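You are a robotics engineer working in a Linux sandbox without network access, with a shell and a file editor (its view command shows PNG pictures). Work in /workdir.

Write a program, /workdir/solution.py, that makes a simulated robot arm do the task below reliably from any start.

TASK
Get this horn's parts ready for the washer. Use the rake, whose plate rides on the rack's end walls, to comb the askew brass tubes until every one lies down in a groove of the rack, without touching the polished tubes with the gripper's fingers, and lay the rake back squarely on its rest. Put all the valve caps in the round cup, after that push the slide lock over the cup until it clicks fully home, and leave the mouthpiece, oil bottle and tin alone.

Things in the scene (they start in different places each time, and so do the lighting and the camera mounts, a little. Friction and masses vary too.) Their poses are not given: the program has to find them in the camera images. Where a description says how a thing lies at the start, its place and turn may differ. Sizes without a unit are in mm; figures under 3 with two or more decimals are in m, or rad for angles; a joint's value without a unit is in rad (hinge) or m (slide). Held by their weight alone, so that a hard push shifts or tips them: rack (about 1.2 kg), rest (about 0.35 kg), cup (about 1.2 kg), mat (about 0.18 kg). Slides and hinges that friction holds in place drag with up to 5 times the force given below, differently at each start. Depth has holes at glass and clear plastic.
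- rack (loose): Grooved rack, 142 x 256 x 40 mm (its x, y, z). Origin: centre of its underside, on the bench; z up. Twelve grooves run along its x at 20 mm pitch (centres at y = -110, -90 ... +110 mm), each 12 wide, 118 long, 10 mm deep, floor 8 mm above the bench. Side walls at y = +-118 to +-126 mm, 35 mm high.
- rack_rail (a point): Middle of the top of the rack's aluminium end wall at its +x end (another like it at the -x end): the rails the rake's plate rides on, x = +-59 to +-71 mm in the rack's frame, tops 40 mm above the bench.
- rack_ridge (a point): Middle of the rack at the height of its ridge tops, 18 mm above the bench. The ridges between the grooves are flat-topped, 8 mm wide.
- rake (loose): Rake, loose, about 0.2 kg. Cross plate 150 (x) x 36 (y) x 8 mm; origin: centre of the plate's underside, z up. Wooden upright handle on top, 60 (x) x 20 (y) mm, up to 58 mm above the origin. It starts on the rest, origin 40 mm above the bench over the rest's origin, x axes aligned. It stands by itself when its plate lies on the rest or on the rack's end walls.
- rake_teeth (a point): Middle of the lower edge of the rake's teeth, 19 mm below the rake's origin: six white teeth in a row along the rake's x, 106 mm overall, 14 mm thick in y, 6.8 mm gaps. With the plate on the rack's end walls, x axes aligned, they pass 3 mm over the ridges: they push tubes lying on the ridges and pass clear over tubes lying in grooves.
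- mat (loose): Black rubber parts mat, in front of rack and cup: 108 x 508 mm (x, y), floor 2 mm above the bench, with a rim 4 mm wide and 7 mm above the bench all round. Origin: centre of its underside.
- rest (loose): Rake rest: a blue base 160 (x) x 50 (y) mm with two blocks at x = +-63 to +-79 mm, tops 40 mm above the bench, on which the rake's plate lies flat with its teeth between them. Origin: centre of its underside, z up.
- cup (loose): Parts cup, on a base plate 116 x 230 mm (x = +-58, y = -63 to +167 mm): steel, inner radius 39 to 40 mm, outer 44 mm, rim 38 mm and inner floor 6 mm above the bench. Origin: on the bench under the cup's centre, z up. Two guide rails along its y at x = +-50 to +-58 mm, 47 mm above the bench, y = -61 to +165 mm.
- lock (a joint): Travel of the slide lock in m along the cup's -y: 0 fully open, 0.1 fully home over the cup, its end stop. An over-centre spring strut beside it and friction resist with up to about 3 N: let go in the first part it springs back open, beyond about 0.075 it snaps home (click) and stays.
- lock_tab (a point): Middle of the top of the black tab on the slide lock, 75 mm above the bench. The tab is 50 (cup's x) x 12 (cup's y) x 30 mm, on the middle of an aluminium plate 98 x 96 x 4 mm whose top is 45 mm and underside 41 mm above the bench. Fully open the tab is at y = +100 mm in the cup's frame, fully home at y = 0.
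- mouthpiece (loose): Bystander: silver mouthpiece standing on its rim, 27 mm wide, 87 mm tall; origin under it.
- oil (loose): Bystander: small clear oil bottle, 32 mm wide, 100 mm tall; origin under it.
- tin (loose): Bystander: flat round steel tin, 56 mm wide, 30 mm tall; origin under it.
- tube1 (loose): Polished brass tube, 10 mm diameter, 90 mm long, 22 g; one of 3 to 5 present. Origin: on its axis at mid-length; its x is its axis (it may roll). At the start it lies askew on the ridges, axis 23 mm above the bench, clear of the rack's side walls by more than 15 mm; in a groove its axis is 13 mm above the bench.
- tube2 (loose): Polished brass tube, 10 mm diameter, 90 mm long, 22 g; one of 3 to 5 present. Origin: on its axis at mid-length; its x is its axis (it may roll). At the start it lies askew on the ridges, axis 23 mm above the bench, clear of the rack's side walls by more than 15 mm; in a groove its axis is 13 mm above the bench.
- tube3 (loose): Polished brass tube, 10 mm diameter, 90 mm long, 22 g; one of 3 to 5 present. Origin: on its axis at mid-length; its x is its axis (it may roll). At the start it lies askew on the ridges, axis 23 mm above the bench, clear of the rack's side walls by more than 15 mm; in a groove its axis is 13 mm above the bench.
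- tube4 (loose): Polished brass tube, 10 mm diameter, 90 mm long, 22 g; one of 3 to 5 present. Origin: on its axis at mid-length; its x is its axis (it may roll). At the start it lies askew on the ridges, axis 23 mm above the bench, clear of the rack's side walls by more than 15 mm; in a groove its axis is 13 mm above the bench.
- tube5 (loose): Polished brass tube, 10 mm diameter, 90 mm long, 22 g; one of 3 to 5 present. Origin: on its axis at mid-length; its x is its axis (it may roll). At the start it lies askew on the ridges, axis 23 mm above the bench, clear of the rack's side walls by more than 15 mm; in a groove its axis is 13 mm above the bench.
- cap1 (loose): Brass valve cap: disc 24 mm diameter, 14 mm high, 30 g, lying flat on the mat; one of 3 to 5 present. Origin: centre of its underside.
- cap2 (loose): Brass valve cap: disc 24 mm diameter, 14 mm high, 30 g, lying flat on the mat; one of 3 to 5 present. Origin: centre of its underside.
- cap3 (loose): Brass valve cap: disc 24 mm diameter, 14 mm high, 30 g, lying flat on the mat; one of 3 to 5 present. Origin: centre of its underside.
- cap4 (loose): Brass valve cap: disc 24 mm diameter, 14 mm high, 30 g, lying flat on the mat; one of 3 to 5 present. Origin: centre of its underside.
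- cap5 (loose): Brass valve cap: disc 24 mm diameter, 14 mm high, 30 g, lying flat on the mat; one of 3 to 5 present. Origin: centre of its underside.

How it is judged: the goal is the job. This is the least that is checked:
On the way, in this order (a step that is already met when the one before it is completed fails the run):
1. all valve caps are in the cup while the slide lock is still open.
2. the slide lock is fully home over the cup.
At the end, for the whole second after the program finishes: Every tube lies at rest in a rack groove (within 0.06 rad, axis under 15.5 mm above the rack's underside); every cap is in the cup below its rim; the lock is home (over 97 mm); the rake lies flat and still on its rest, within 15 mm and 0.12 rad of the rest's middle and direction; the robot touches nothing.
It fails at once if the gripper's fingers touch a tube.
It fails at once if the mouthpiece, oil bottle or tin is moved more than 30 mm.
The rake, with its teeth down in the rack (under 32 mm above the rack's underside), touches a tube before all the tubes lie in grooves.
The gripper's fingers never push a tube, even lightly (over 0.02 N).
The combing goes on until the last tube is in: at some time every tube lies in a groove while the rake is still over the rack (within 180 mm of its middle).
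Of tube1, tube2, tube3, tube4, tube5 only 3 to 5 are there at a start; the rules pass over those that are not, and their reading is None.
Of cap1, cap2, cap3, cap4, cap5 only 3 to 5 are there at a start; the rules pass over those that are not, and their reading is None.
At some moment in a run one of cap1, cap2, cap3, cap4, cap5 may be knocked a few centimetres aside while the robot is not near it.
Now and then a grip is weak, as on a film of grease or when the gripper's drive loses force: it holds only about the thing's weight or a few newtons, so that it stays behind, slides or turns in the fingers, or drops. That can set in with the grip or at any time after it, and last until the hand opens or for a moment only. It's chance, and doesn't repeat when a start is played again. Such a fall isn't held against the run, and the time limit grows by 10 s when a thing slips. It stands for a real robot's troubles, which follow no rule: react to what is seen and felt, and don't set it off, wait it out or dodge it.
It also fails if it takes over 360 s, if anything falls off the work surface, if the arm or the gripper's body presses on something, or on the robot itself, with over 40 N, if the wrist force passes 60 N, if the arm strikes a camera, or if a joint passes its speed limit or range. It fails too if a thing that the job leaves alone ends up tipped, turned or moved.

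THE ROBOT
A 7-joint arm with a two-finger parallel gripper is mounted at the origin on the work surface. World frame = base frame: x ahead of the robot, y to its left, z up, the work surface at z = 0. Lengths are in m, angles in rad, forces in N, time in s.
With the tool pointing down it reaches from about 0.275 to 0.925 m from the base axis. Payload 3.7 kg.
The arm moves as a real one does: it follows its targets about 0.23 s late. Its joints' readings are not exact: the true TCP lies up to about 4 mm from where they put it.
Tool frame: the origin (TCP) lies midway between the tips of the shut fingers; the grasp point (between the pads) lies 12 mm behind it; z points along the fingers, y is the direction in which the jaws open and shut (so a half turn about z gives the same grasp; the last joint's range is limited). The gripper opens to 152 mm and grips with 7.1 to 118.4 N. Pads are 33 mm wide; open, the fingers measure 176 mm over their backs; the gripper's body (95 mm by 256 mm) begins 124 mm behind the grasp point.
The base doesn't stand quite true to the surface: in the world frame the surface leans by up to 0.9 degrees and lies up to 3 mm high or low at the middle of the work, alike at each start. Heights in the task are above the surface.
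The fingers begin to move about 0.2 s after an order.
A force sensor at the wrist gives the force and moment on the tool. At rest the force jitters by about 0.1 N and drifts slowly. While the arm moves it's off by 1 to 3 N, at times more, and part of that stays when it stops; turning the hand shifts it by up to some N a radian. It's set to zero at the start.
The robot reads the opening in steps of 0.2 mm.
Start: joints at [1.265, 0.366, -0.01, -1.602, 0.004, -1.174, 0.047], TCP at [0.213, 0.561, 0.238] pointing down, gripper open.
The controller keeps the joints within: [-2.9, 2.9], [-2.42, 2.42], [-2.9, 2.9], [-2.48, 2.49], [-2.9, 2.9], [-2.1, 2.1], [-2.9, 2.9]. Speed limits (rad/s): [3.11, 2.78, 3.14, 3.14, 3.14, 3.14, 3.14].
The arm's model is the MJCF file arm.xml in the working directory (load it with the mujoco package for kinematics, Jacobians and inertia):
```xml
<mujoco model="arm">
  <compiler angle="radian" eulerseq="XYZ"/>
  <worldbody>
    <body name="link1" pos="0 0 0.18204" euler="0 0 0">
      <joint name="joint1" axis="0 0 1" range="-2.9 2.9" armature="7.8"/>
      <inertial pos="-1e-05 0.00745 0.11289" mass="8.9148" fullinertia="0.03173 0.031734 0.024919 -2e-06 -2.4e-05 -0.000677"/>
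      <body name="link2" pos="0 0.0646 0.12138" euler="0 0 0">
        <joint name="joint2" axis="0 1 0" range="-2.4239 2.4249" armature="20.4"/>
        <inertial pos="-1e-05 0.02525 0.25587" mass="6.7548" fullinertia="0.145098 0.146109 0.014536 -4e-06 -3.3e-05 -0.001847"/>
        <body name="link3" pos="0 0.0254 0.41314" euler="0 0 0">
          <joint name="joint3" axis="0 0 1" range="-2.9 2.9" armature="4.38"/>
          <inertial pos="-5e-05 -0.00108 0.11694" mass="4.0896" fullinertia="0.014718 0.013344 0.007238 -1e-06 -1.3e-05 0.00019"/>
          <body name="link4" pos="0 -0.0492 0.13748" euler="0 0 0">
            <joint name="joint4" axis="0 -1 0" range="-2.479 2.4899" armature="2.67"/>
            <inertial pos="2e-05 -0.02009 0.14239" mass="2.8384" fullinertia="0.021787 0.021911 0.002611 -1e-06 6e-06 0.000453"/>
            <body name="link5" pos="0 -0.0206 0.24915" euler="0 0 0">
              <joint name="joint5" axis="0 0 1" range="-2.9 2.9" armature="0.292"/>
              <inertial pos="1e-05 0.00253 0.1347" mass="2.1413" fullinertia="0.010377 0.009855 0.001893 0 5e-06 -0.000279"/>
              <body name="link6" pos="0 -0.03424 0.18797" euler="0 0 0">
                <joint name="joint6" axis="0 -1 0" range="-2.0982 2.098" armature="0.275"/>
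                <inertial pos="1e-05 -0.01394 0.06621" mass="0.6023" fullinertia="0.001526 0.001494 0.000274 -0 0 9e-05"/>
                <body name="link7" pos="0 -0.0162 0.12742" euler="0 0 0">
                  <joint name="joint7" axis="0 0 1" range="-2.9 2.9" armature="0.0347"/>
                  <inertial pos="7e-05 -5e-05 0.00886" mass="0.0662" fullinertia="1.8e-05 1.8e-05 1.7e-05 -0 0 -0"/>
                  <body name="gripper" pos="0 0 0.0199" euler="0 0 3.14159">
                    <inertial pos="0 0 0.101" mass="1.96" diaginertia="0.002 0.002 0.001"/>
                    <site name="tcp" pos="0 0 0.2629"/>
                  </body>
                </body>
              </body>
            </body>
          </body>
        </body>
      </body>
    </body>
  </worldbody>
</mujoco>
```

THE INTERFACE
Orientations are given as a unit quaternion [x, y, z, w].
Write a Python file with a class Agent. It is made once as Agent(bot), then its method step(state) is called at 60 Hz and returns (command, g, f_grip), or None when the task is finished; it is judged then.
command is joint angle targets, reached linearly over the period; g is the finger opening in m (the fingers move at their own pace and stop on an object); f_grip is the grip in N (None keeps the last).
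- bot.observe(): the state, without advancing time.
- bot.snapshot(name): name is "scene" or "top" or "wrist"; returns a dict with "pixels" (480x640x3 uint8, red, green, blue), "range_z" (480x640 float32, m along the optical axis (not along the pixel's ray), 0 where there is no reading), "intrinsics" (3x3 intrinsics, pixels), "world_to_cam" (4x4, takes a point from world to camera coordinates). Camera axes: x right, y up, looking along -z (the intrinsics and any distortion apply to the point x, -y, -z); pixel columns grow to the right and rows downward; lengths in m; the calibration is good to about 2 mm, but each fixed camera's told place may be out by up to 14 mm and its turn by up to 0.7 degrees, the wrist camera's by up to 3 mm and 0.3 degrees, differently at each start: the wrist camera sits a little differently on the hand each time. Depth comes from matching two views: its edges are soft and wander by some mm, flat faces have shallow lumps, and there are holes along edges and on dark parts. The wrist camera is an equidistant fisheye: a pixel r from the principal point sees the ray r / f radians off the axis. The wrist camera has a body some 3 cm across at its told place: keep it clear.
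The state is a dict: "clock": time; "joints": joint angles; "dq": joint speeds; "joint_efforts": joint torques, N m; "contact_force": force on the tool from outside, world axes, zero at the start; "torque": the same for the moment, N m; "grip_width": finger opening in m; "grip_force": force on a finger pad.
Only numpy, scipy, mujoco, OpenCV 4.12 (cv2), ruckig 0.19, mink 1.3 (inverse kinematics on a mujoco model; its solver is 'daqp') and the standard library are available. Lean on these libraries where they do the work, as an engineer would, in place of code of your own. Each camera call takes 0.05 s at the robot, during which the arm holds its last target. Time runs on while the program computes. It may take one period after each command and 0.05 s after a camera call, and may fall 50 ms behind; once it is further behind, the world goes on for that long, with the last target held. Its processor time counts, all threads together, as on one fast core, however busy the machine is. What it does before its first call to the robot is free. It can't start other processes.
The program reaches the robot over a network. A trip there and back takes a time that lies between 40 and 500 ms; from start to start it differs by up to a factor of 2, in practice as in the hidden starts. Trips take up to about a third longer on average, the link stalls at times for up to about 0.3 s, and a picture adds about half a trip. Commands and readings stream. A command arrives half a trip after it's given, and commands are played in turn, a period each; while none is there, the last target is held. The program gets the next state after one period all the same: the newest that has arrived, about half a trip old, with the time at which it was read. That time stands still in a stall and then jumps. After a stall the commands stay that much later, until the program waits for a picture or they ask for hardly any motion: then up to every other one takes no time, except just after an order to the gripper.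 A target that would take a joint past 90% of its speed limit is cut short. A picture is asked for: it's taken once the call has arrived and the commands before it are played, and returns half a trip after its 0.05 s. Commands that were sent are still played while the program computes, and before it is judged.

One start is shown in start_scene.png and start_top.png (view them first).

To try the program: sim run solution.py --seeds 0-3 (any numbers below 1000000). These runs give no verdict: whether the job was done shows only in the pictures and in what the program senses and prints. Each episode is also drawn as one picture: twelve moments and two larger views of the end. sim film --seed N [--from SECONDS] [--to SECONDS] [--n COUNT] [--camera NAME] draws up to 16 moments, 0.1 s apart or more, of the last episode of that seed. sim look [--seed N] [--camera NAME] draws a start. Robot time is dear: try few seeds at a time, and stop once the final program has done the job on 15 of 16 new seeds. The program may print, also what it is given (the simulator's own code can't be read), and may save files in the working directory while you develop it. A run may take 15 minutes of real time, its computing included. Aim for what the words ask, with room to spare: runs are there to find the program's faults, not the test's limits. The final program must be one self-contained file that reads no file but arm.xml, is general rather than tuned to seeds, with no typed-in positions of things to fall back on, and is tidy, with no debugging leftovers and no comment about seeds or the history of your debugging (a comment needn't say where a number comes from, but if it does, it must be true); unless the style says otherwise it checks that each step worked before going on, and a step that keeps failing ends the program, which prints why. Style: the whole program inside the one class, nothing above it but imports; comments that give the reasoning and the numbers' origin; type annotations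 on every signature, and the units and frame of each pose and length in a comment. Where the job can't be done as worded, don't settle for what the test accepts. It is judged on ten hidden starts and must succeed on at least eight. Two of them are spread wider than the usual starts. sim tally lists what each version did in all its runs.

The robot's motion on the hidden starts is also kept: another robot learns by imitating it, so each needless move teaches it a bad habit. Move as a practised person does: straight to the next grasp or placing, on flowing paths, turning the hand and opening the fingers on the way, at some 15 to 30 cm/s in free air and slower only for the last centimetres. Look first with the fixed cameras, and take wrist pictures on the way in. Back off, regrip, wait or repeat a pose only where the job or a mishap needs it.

View /workdir/start_scene.png

View /workdir/start_top.png

```bash
cd /workdir; ls -la; cat arm.xml | head -5; sim --help; sim run --help; sim look --help; sim film --help; nproc; python -V
```

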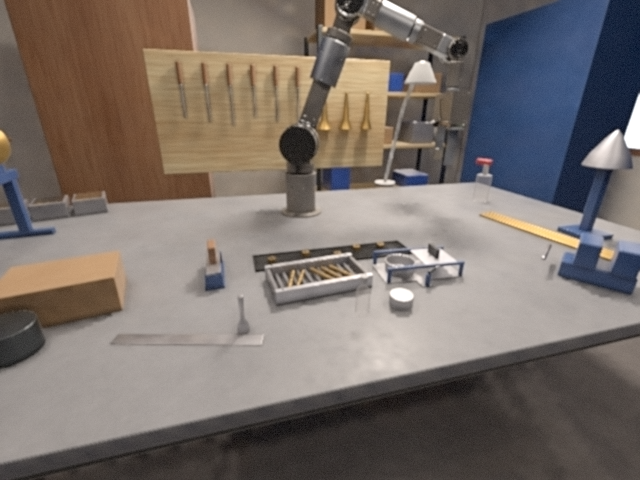

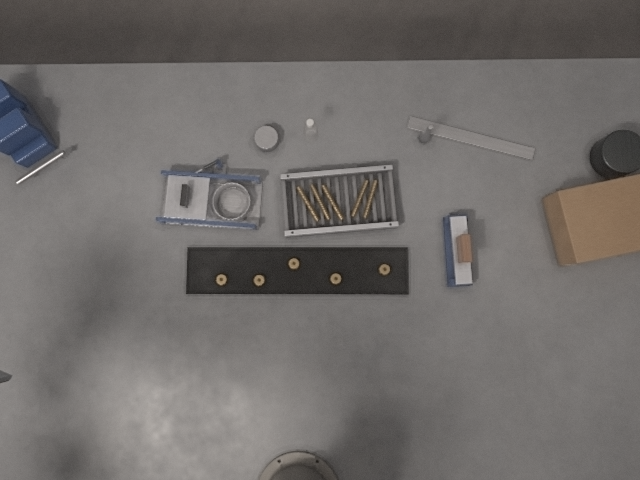

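```text
total 752
drwxr-xr-x  3 agent agent   4096 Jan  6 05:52 .
drwxr-xr-x 23 root  root    4096 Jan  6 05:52 ..
-rw-r--r--  1 agent agent   2421 Jan  1  1970 arm.xml
drwxr-xr-x  2 agent agent   4096 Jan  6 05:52 pics
-rw-r--r--  1 agent agent 408880 Jan  1  1970 start_scene.png
-rw-r--r--  1 agent agent 340692 Jan  1  1970 start_top.png
<mujoco model="arm">
  <compiler angle="radian" eulerseq="XYZ"/>
  <worldbody>
    <body name="link1" pos="0 0 0.18204" euler="0 0 0">
      <joint name="joint1" axis="0 0 1" range="-2.9 2.9" armature="7.8"/>
usage: sim [-h] {run,look,film,tally} ...

positional arguments:
  {run,look,film,tally}

options:
  -h, --help            show this help message and exit
usage: sim run [-h] [--seeds SEEDS] [--film] program

positional arguments:
  program

options:
  -h, --help     show this help message and exit
  --seeds SEEDS
  --film
usage: sim look [-h] [--seed SEED] [--camera CAMERA]

options:
  -h, --help       show this help message and exit
  --seed SEED
  --camera CAMERA
usage: sim film [-h] [--seed SEED] [--from START] [--to STOP] [--n N]
                [--camera CAMERA]

options:
  -h, --help       show this help message and exit
  --seed SEED
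  --from START
  --to STOP
  --n N
  --camera CAMERA
4
Python 3.13.15
```

```bash
cd /workdir; mkdir -p data; ls pics; cat > cap.py <<'E'
import numpy as np, pickle, time, os
class Agent:
    def __init__(s,bot):
        s.bot=bot; s.n=0
    def step(s,st):
        d={'st':st}
        for n in ['top','scene','wrist']:
            t=s.bot.observe()['clock']
            d[n]=s.bot.snapshot(n)
            print(n,t,s.bot.observe()['clock'])
        k=len(os.listdir('data'))
        pickle.dump(d,open(f'data/s{k}.pkl','wb'))
        if k==0:
            print(st)
            for n in ['top','scene','wrist']: print(d[n].keys(),d[n]['intrinsics'],d[n]['world_to_cam'])
        print(k)
        return None
E
sim run cap.py --seeds 0-0; ls data pics; sim look --seed 1 --camera top;  sim look --seed 1 --camera wrist; sim tally
```

```text
seed 0: ran (2.23 s)
  peaks (forces smoothed over 0.04 s; joint_speed as a share of its limit): {'wrist_N': 0.04, 'joint_speed': 0.0}
  printed:
    top 0.0 0.225
    scene 0.225 0.5417
    wrist 0.5417 0.85
    {'clock': 0.0, 'joints': array([ 1.26479855,  0.36685629, -0.00998337, -1.60256941,  0.00403266,
           -1.17371145,  0.04681584]), 'dq': array([-2.44266999e-03, -1.00746245e-03, -2.06999357e-03,  7.65804373e-06,
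            9.48426964e-04,  3.55282815e-03,  3.11227019e-04]), 'joint_efforts': array([-2.66570042e-01, -4.99714878e+01, -2.56275105e+00,  2.11650433e+01,
           -1.16534315e+00, -6.51093168e-02,  1.96502386e-02]), 'contact_force': array([0., 0., 0.]), 'torque': array([-0.00447118, -0.00289213, -0.00672537]), 'grip_force': 0.0, 'grip_width': 0.15248099999999998}
    dict_keys(['pixels', 'range_z', 'intrinsics', 'world_to_cam']) [[530.77603892   0.         312.21084269]
     [  0.         530.77603892 230.71784751]
     [  0.           0.           1.        ]] [[-0.01303443 -0.99989608 -0.0061592  -0.05007946]
     [ 0.99426031 -0.01361464  0.10611827 -0.57961221]
     [-0.1061911  -0.00474065  0.99433444 -1.15627067]
     [ 0.          0.          0.          1.        ]]
    dict_keys(['pixels', 'range_z', 'intrinsics', 'world_to_cam']) [[318.49075719   0.         321.4482968 ]
     [  0.         318.49075719 235.67931928]
     [  0.           0.           1.        ]] [[ 0.26271524  0.96474747  0.01558884 -0.10456209]
     [-0.38954656  0.09127058  0.91647322  0.1510907 ]
     [ 0.88274242 -0.24684406  0.39979223 -1.4385731 ]
     [ 0.          0.          0.          1.        ]]
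    dict_keys(['pixels', 'range_z', 'intrinsics', 'world_to_cam']) [[371.64829954   0.         319.49261332]
     [  0.         371.64829954 241.23182667]
     [  0.           0.           1.        ]] [[ 9.34412528e-01 -3.56192431e-01 -4.23306284e-04  9.54745165e-03]
     [ 3.48899065e-01  9.15517549e-01 -2.00242502e-01 -5.61840653e-01]
     [ 7.17124080e-02  1.86961412e-01  9.79746274e-01 -6.04949061e-01]
     [ 0.00000000e+00  0.00000000e+00  0.00000000e+00  1.00000000e+00]]
    0
1 run
data:
s0.pkl

pics:
picture: /workdir/pics/look_1.png
picture: /workdir/pics/look_2.png
version 1, cap.py: 1 runs, on seeds 0; peak wrist force 0 N, highest fall 0 mm, largest shift of a thing to be left alone 0 mm
The program as it stands hasn't run.
```

```bash
cd /workdir; sim run cap.py --seeds 1-5 | grep -v '^ *$' | grep -E 'seed|top|wrist '; cat > v.py <<'E'
import pickle,cv2,numpy as np
ims=[]
for k in range(6):
    d=pickle.load(open(f'data/s{k}.pkl','rb'))
    ims.append(d['top']['pixels'][:,:,::-1])
cv2.imwrite('pics/a.png',np.vstack([np.hstack(ims[:3]),np.hstack(ims[3:])]))
d=pickle.load(open(f'data/s0.pkl','rb'))
def dep(z,a,b): 
    c=cv2.applyColorMap(np.uint8(np.clip((z-a)/(b-a),0,1)*255),cv2.COLORMAP_TURBO); c[z==0]=0; return c
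t=d['top'];K=t['intrinsics'];T=np.linalg.inv(t['world_to_cam']);z=t['range_z']
v,u=np.mgrid[:480,:640]
P=np.stack([(u-K[0,2])/K[0,0]*z,-(v-K[1,2])/K[1,1]*z,-z],-1)@T[:3,:3].T+T[:3,3]
h=dep(P[...,2],-.02,.08);h[z==0]=0
cv2.imwrite('pics/b.png',np.vstack([np.hstack([t['pixels'][:,:,::-1],h]),np.hstack([d['wrist']['pixels'][:,:,::-1],dep(d['wrist']['range_z'],0,.6)])]))
E
python v.py
```

View /workdir/pics/a.png

View /workdir/pics/b.png

```text
seed 1: ran (2.63 s)
    top 0.0 0.3
    wrist 0.75 1.2
seed 2: ran (2.56 s)
    top 0.0 0.2917
    wrist 0.7167 1.1417
seed 3: ran (2.37 s)
    top 0.0 0.25
    wrist 0.6083 0.9667
seed 4: ran (2.39 s)
    top 0.0 0.2667
    wrist 0.625 0.9917
seed 5: ran (2.65 s)
    top 0.0 0.3167
    wrist 0.7667 1.2167
```

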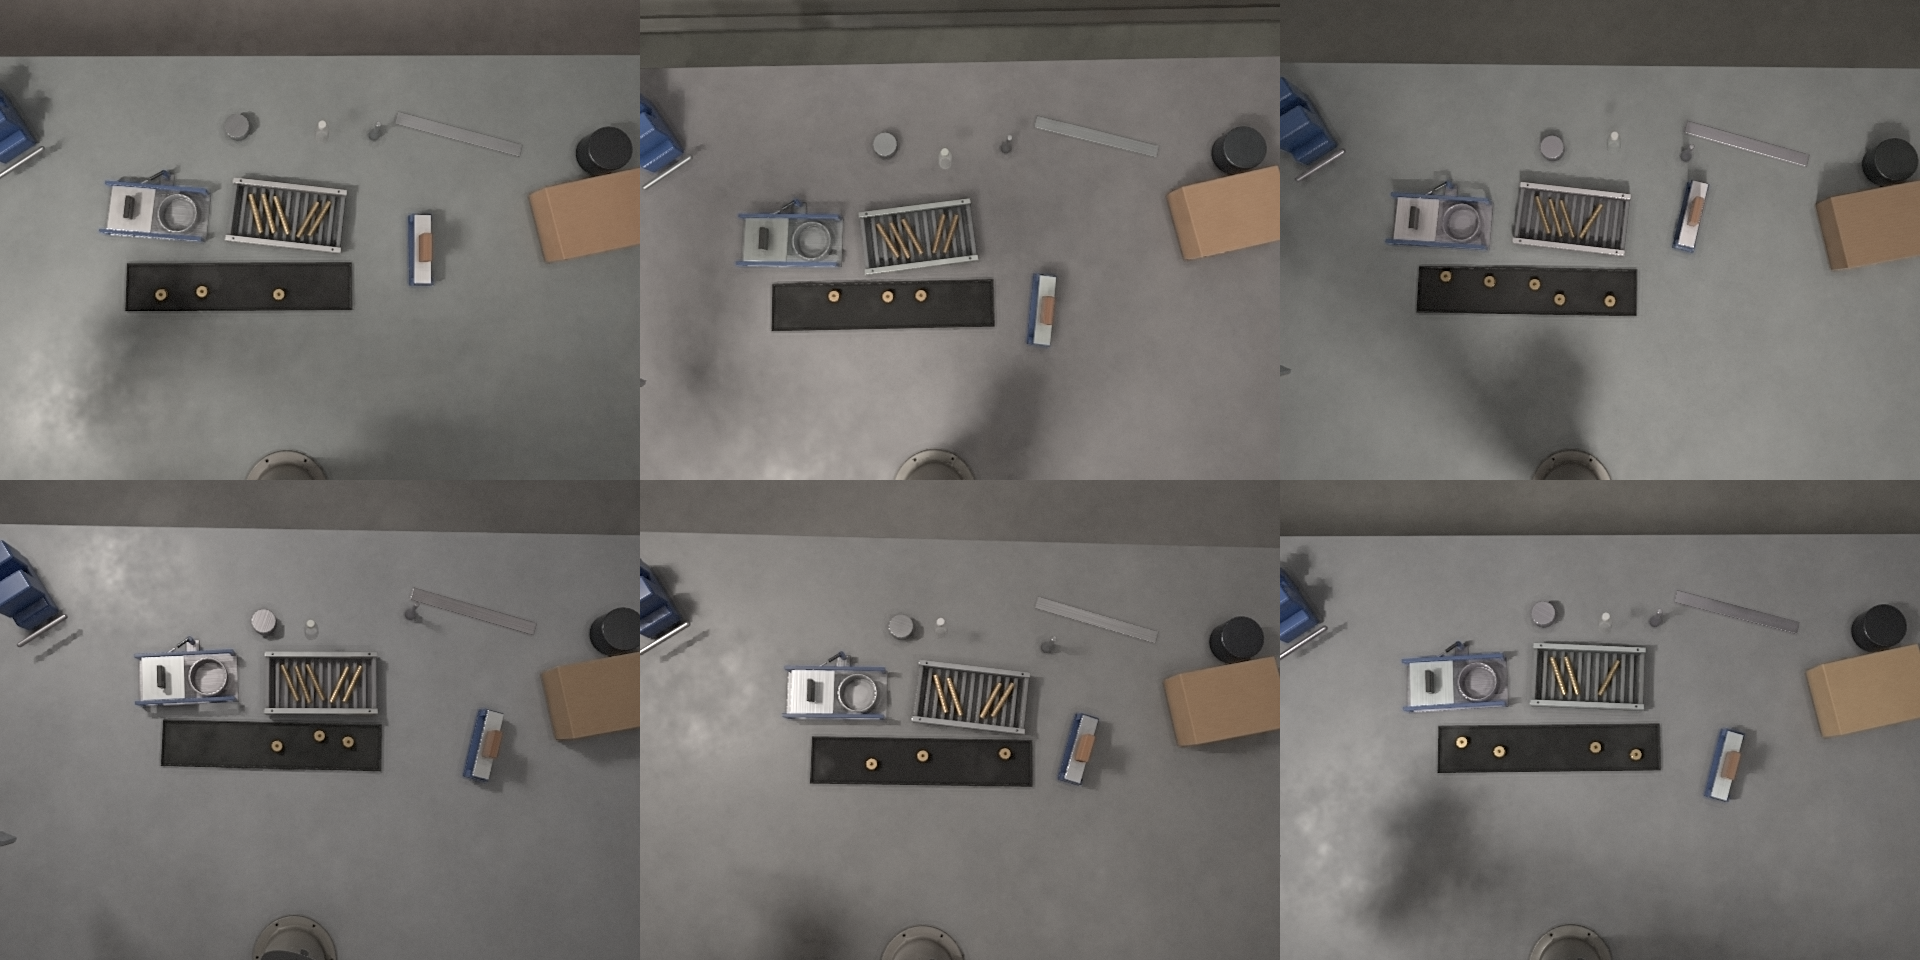

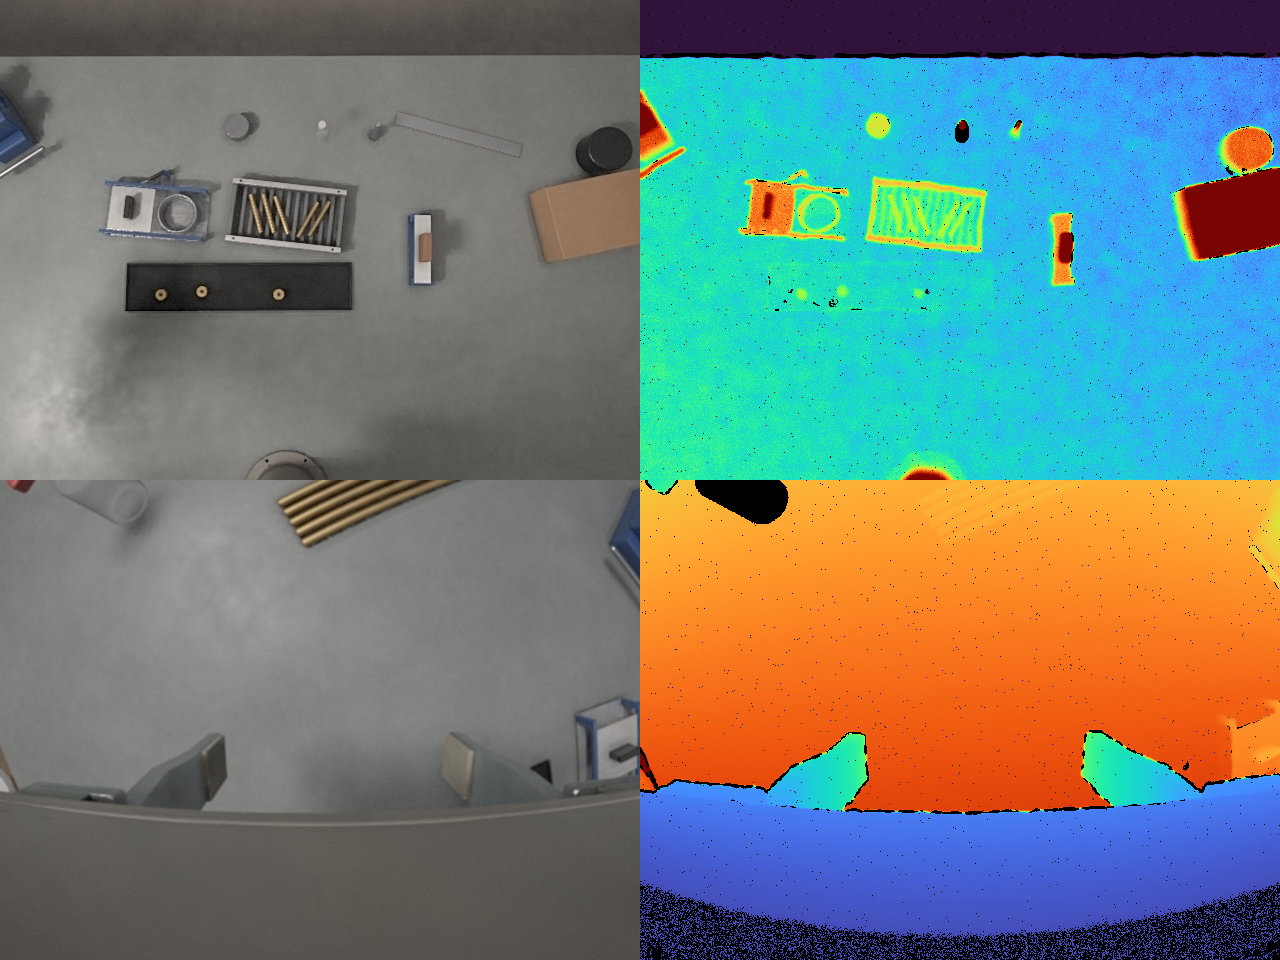

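```bash
cd /workdir; cat > p1.py <<'E'
import pickle,cv2,numpy as np,time,mujoco
np.set_printoptions(precision=4,suppress=True,linewidth=150)
m=mujoco.MjModel.from_xml_path('arm.xml');dd=mujoco.MjData(m)
out=[]
for k in range(6):
    d=pickle.load(open(f'data/s{k}.pkl','rb'))
    dd.qpos[:]=d['st']['joints'];mujoco.mj_kinematics(m,dd)
    Tt=np.eye(4);Tt[:3,:3]=dd.site_xmat[0].reshape(3,3);Tt[:3,3]=dd.site_xpos[0]
    if k<2: print(Tt); print(np.linalg.inv(Tt)@np.linalg.inv(d['wrist']['world_to_cam']))
    for n in ['top','wrist']:
        t=d[n];K=t['intrinsics'];T=np.linalg.inv(t['world_to_cam']);z=t['range_z']
        v,u=np.mgrid[:480,:640]
        a,b=(u-K[0,2])/K[0,0],(v-K[1,2])/K[1,1]
        if n=='wrist':
            r=np.hypot(a,b)+1e-9;s=np.tan(r)/r;a,b=a*s,b*s
        P=np.stack([a*z,-b*z,-z],-1)@T[:3,:3].T+T[:3,3]
        Q=P[(z>0)&(abs(P[...,2])<.04)][::7]
        A=np.c_[Q[:,:2]-[.55,0],np.ones(len(Q))];ok=np.ones(len(Q),bool)
        for tol in(.02,.008,.004,.003):
            c=np.linalg.lstsq(A[ok],Q[ok,2],rcond=None)[0];ok=abs(A@c-Q[:,2])<tol
        print(k,n,K[0,0],K[:2,2],T[:3,3],c,np.std((A@c-Q[:,2])[ok]))
        if n=='wrist':
            L=(P-Tt[:3,3])@Tt[:3,:3]
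            for sg in(1,-1):
                f=(z>0)&(L[...,2]<.02)&(L[...,2]>-.03)&(L[...,1]*sg>0)&(abs(L[...,0])<.04)
                print('   ',np.percentile(L[f],[2,50,98],axis=0).T.ravel()*1000)
E
python p1.py
```

```text
[[ 0.3557  0.9346 -0.0006  0.2132]
 [ 0.9346 -0.3557 -0.0014  0.5603]
 [-0.0015 -0.0001 -1.      0.2378]
 [ 0.      0.      0.      1.    ]]
[[-0.0005  0.9801  0.1987  0.0717]
 [ 1.      0.0004  0.0005 -0.009 ]
 [ 0.0004  0.1987 -0.9801 -0.2425]
 [ 0.      0.      0.      1.    ]]
0 top 530.7760389204983 [312.2108 230.7178] [ 0.4528 -0.0634  1.2109] [-0.007   0.0097  0.0077] 0.00158877374537515
0 wrist 371.64829954431775 [319.4926 241.2318] [0.2305 0.6309 0.4802] [-0.0068  0.0112  0.0014] 0.0009185852437553825
    [-27.4391   3.4687  15.9595  76.7526  78.0202 124.2198 -29.4705 -18.3507  12.3777]
    [-23.0645   4.23    15.4378 -97.6975 -73.8399 -72.9757 -29.4161 -17.7709  10.0072]
[[ 0.3557  0.9346 -0.0006  0.2132]
 [ 0.9346 -0.3557 -0.0014  0.5603]
 [-0.0015 -0.0001 -1.      0.2378]
 [ 0.      0.      0.      1.    ]]
[[-0.0005  0.98    0.1988  0.0717]
 [ 1.      0.0004  0.0005 -0.009 ]
 [ 0.0004  0.1988 -0.98   -0.2425]
 [ 0.      0.      0.      1.    ]]
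1 top 530.7760389204983 [312.2108 230.7178] [ 0.4255 -0.05    1.2258] [-0.0074  0.0181 -0.0011] 0.0015894588601358822
1 wrist 371.64829954431775 [319.4926 241.2318] [0.2305 0.6309 0.4802] [-0.0041  0.0099  0.0002] 0.0009230371693189002
    [-24.1376   4.1111  15.8721  74.5284  75.7812 111.3121 -29.5476 -17.0213  12.8238]
    [ -30.153     3.3544   15.5061 -108.9698  -77.012   -75.9353  -29.3718  -17.0405    8.3578]
2 top 530.7760389204983 [312.2108 230.7178] [ 0.4282 -0.0642  1.2256] [-0.0083  0.0087 -0.008 ] 0.0015997758440036377
2 wrist 371.64829954431775 [319.4926 241.2318] [0.2305 0.6309 0.4802] [-0.0041  0.0096 -0.0019] 0.0009268610454958912
    [-18.8962   5.3351  18.3404  76.5542  77.7487 115.0882 -29.3167 -15.7265  11.3529]
    [-18.2716   6.5622  17.5622 -93.8964 -74.8949 -73.7118 -29.5595 -16.4282   8.5638]
3 top 530.7760389204983 [312.2108 230.7178] [ 0.4561 -0.0532  1.2392] [-0.0063 -0.0002  0.0084] 0.0015900302367896659
3 wrist 371.64829954431775 [319.4926 241.2318] [0.2305 0.6309 0.4802] [-0.0053  0.0103  0.0007] 0.0009204660927271794
    [-23.4197   3.7947  17.2062  76.6144  77.5812 106.4279 -29.5863 -17.4729   6.8062]
    [-23.3721   5.2418  16.8605 -97.4668 -74.5288 -73.7202 -29.4326 -17.9337   7.2434]
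4 top 530.7760389204983 [312.2108 230.7178] [ 0.444  -0.0369  1.2401] [0.0005 0.0102 0.0096] 0.0016003698258839937
4 wrist 371.64829954431775 [319.4926 241.2318] [0.2305 0.6309 0.4802] [-0.0006  0.0102 -0.0005] 0.0009165269346679453
    [-23.3546   2.7258  14.8437  77.4696  78.4758 101.1235 -29.3525 -17.0968   9.7507]
    [ -22.2812    2.9768   15.0361 -103.9035  -74.409   -73.536   -29.4906  -16.9015   10.3189]
5 top 530.7760389204983 [312.2108 230.7178] [ 0.4396 -0.0407  1.2158] [-0.0047  0.0082 -0.0057] 0.0015954706356331972
5 wrist 371.64829954431775 [319.4926 241.2318] [0.2305 0.6309 0.4802] [-0.0023  0.0111 -0.0031] 0.0009242903470882966
    [-19.7078   5.0946  18.8018  78.0998  79.0019 117.6695 -29.5292 -16.4985  11.9841]
    [ -19.484     7.3427   19.234  -102.1163  -74.3952  -73.2466  -29.7407  -16.3237   10.348 ]
```

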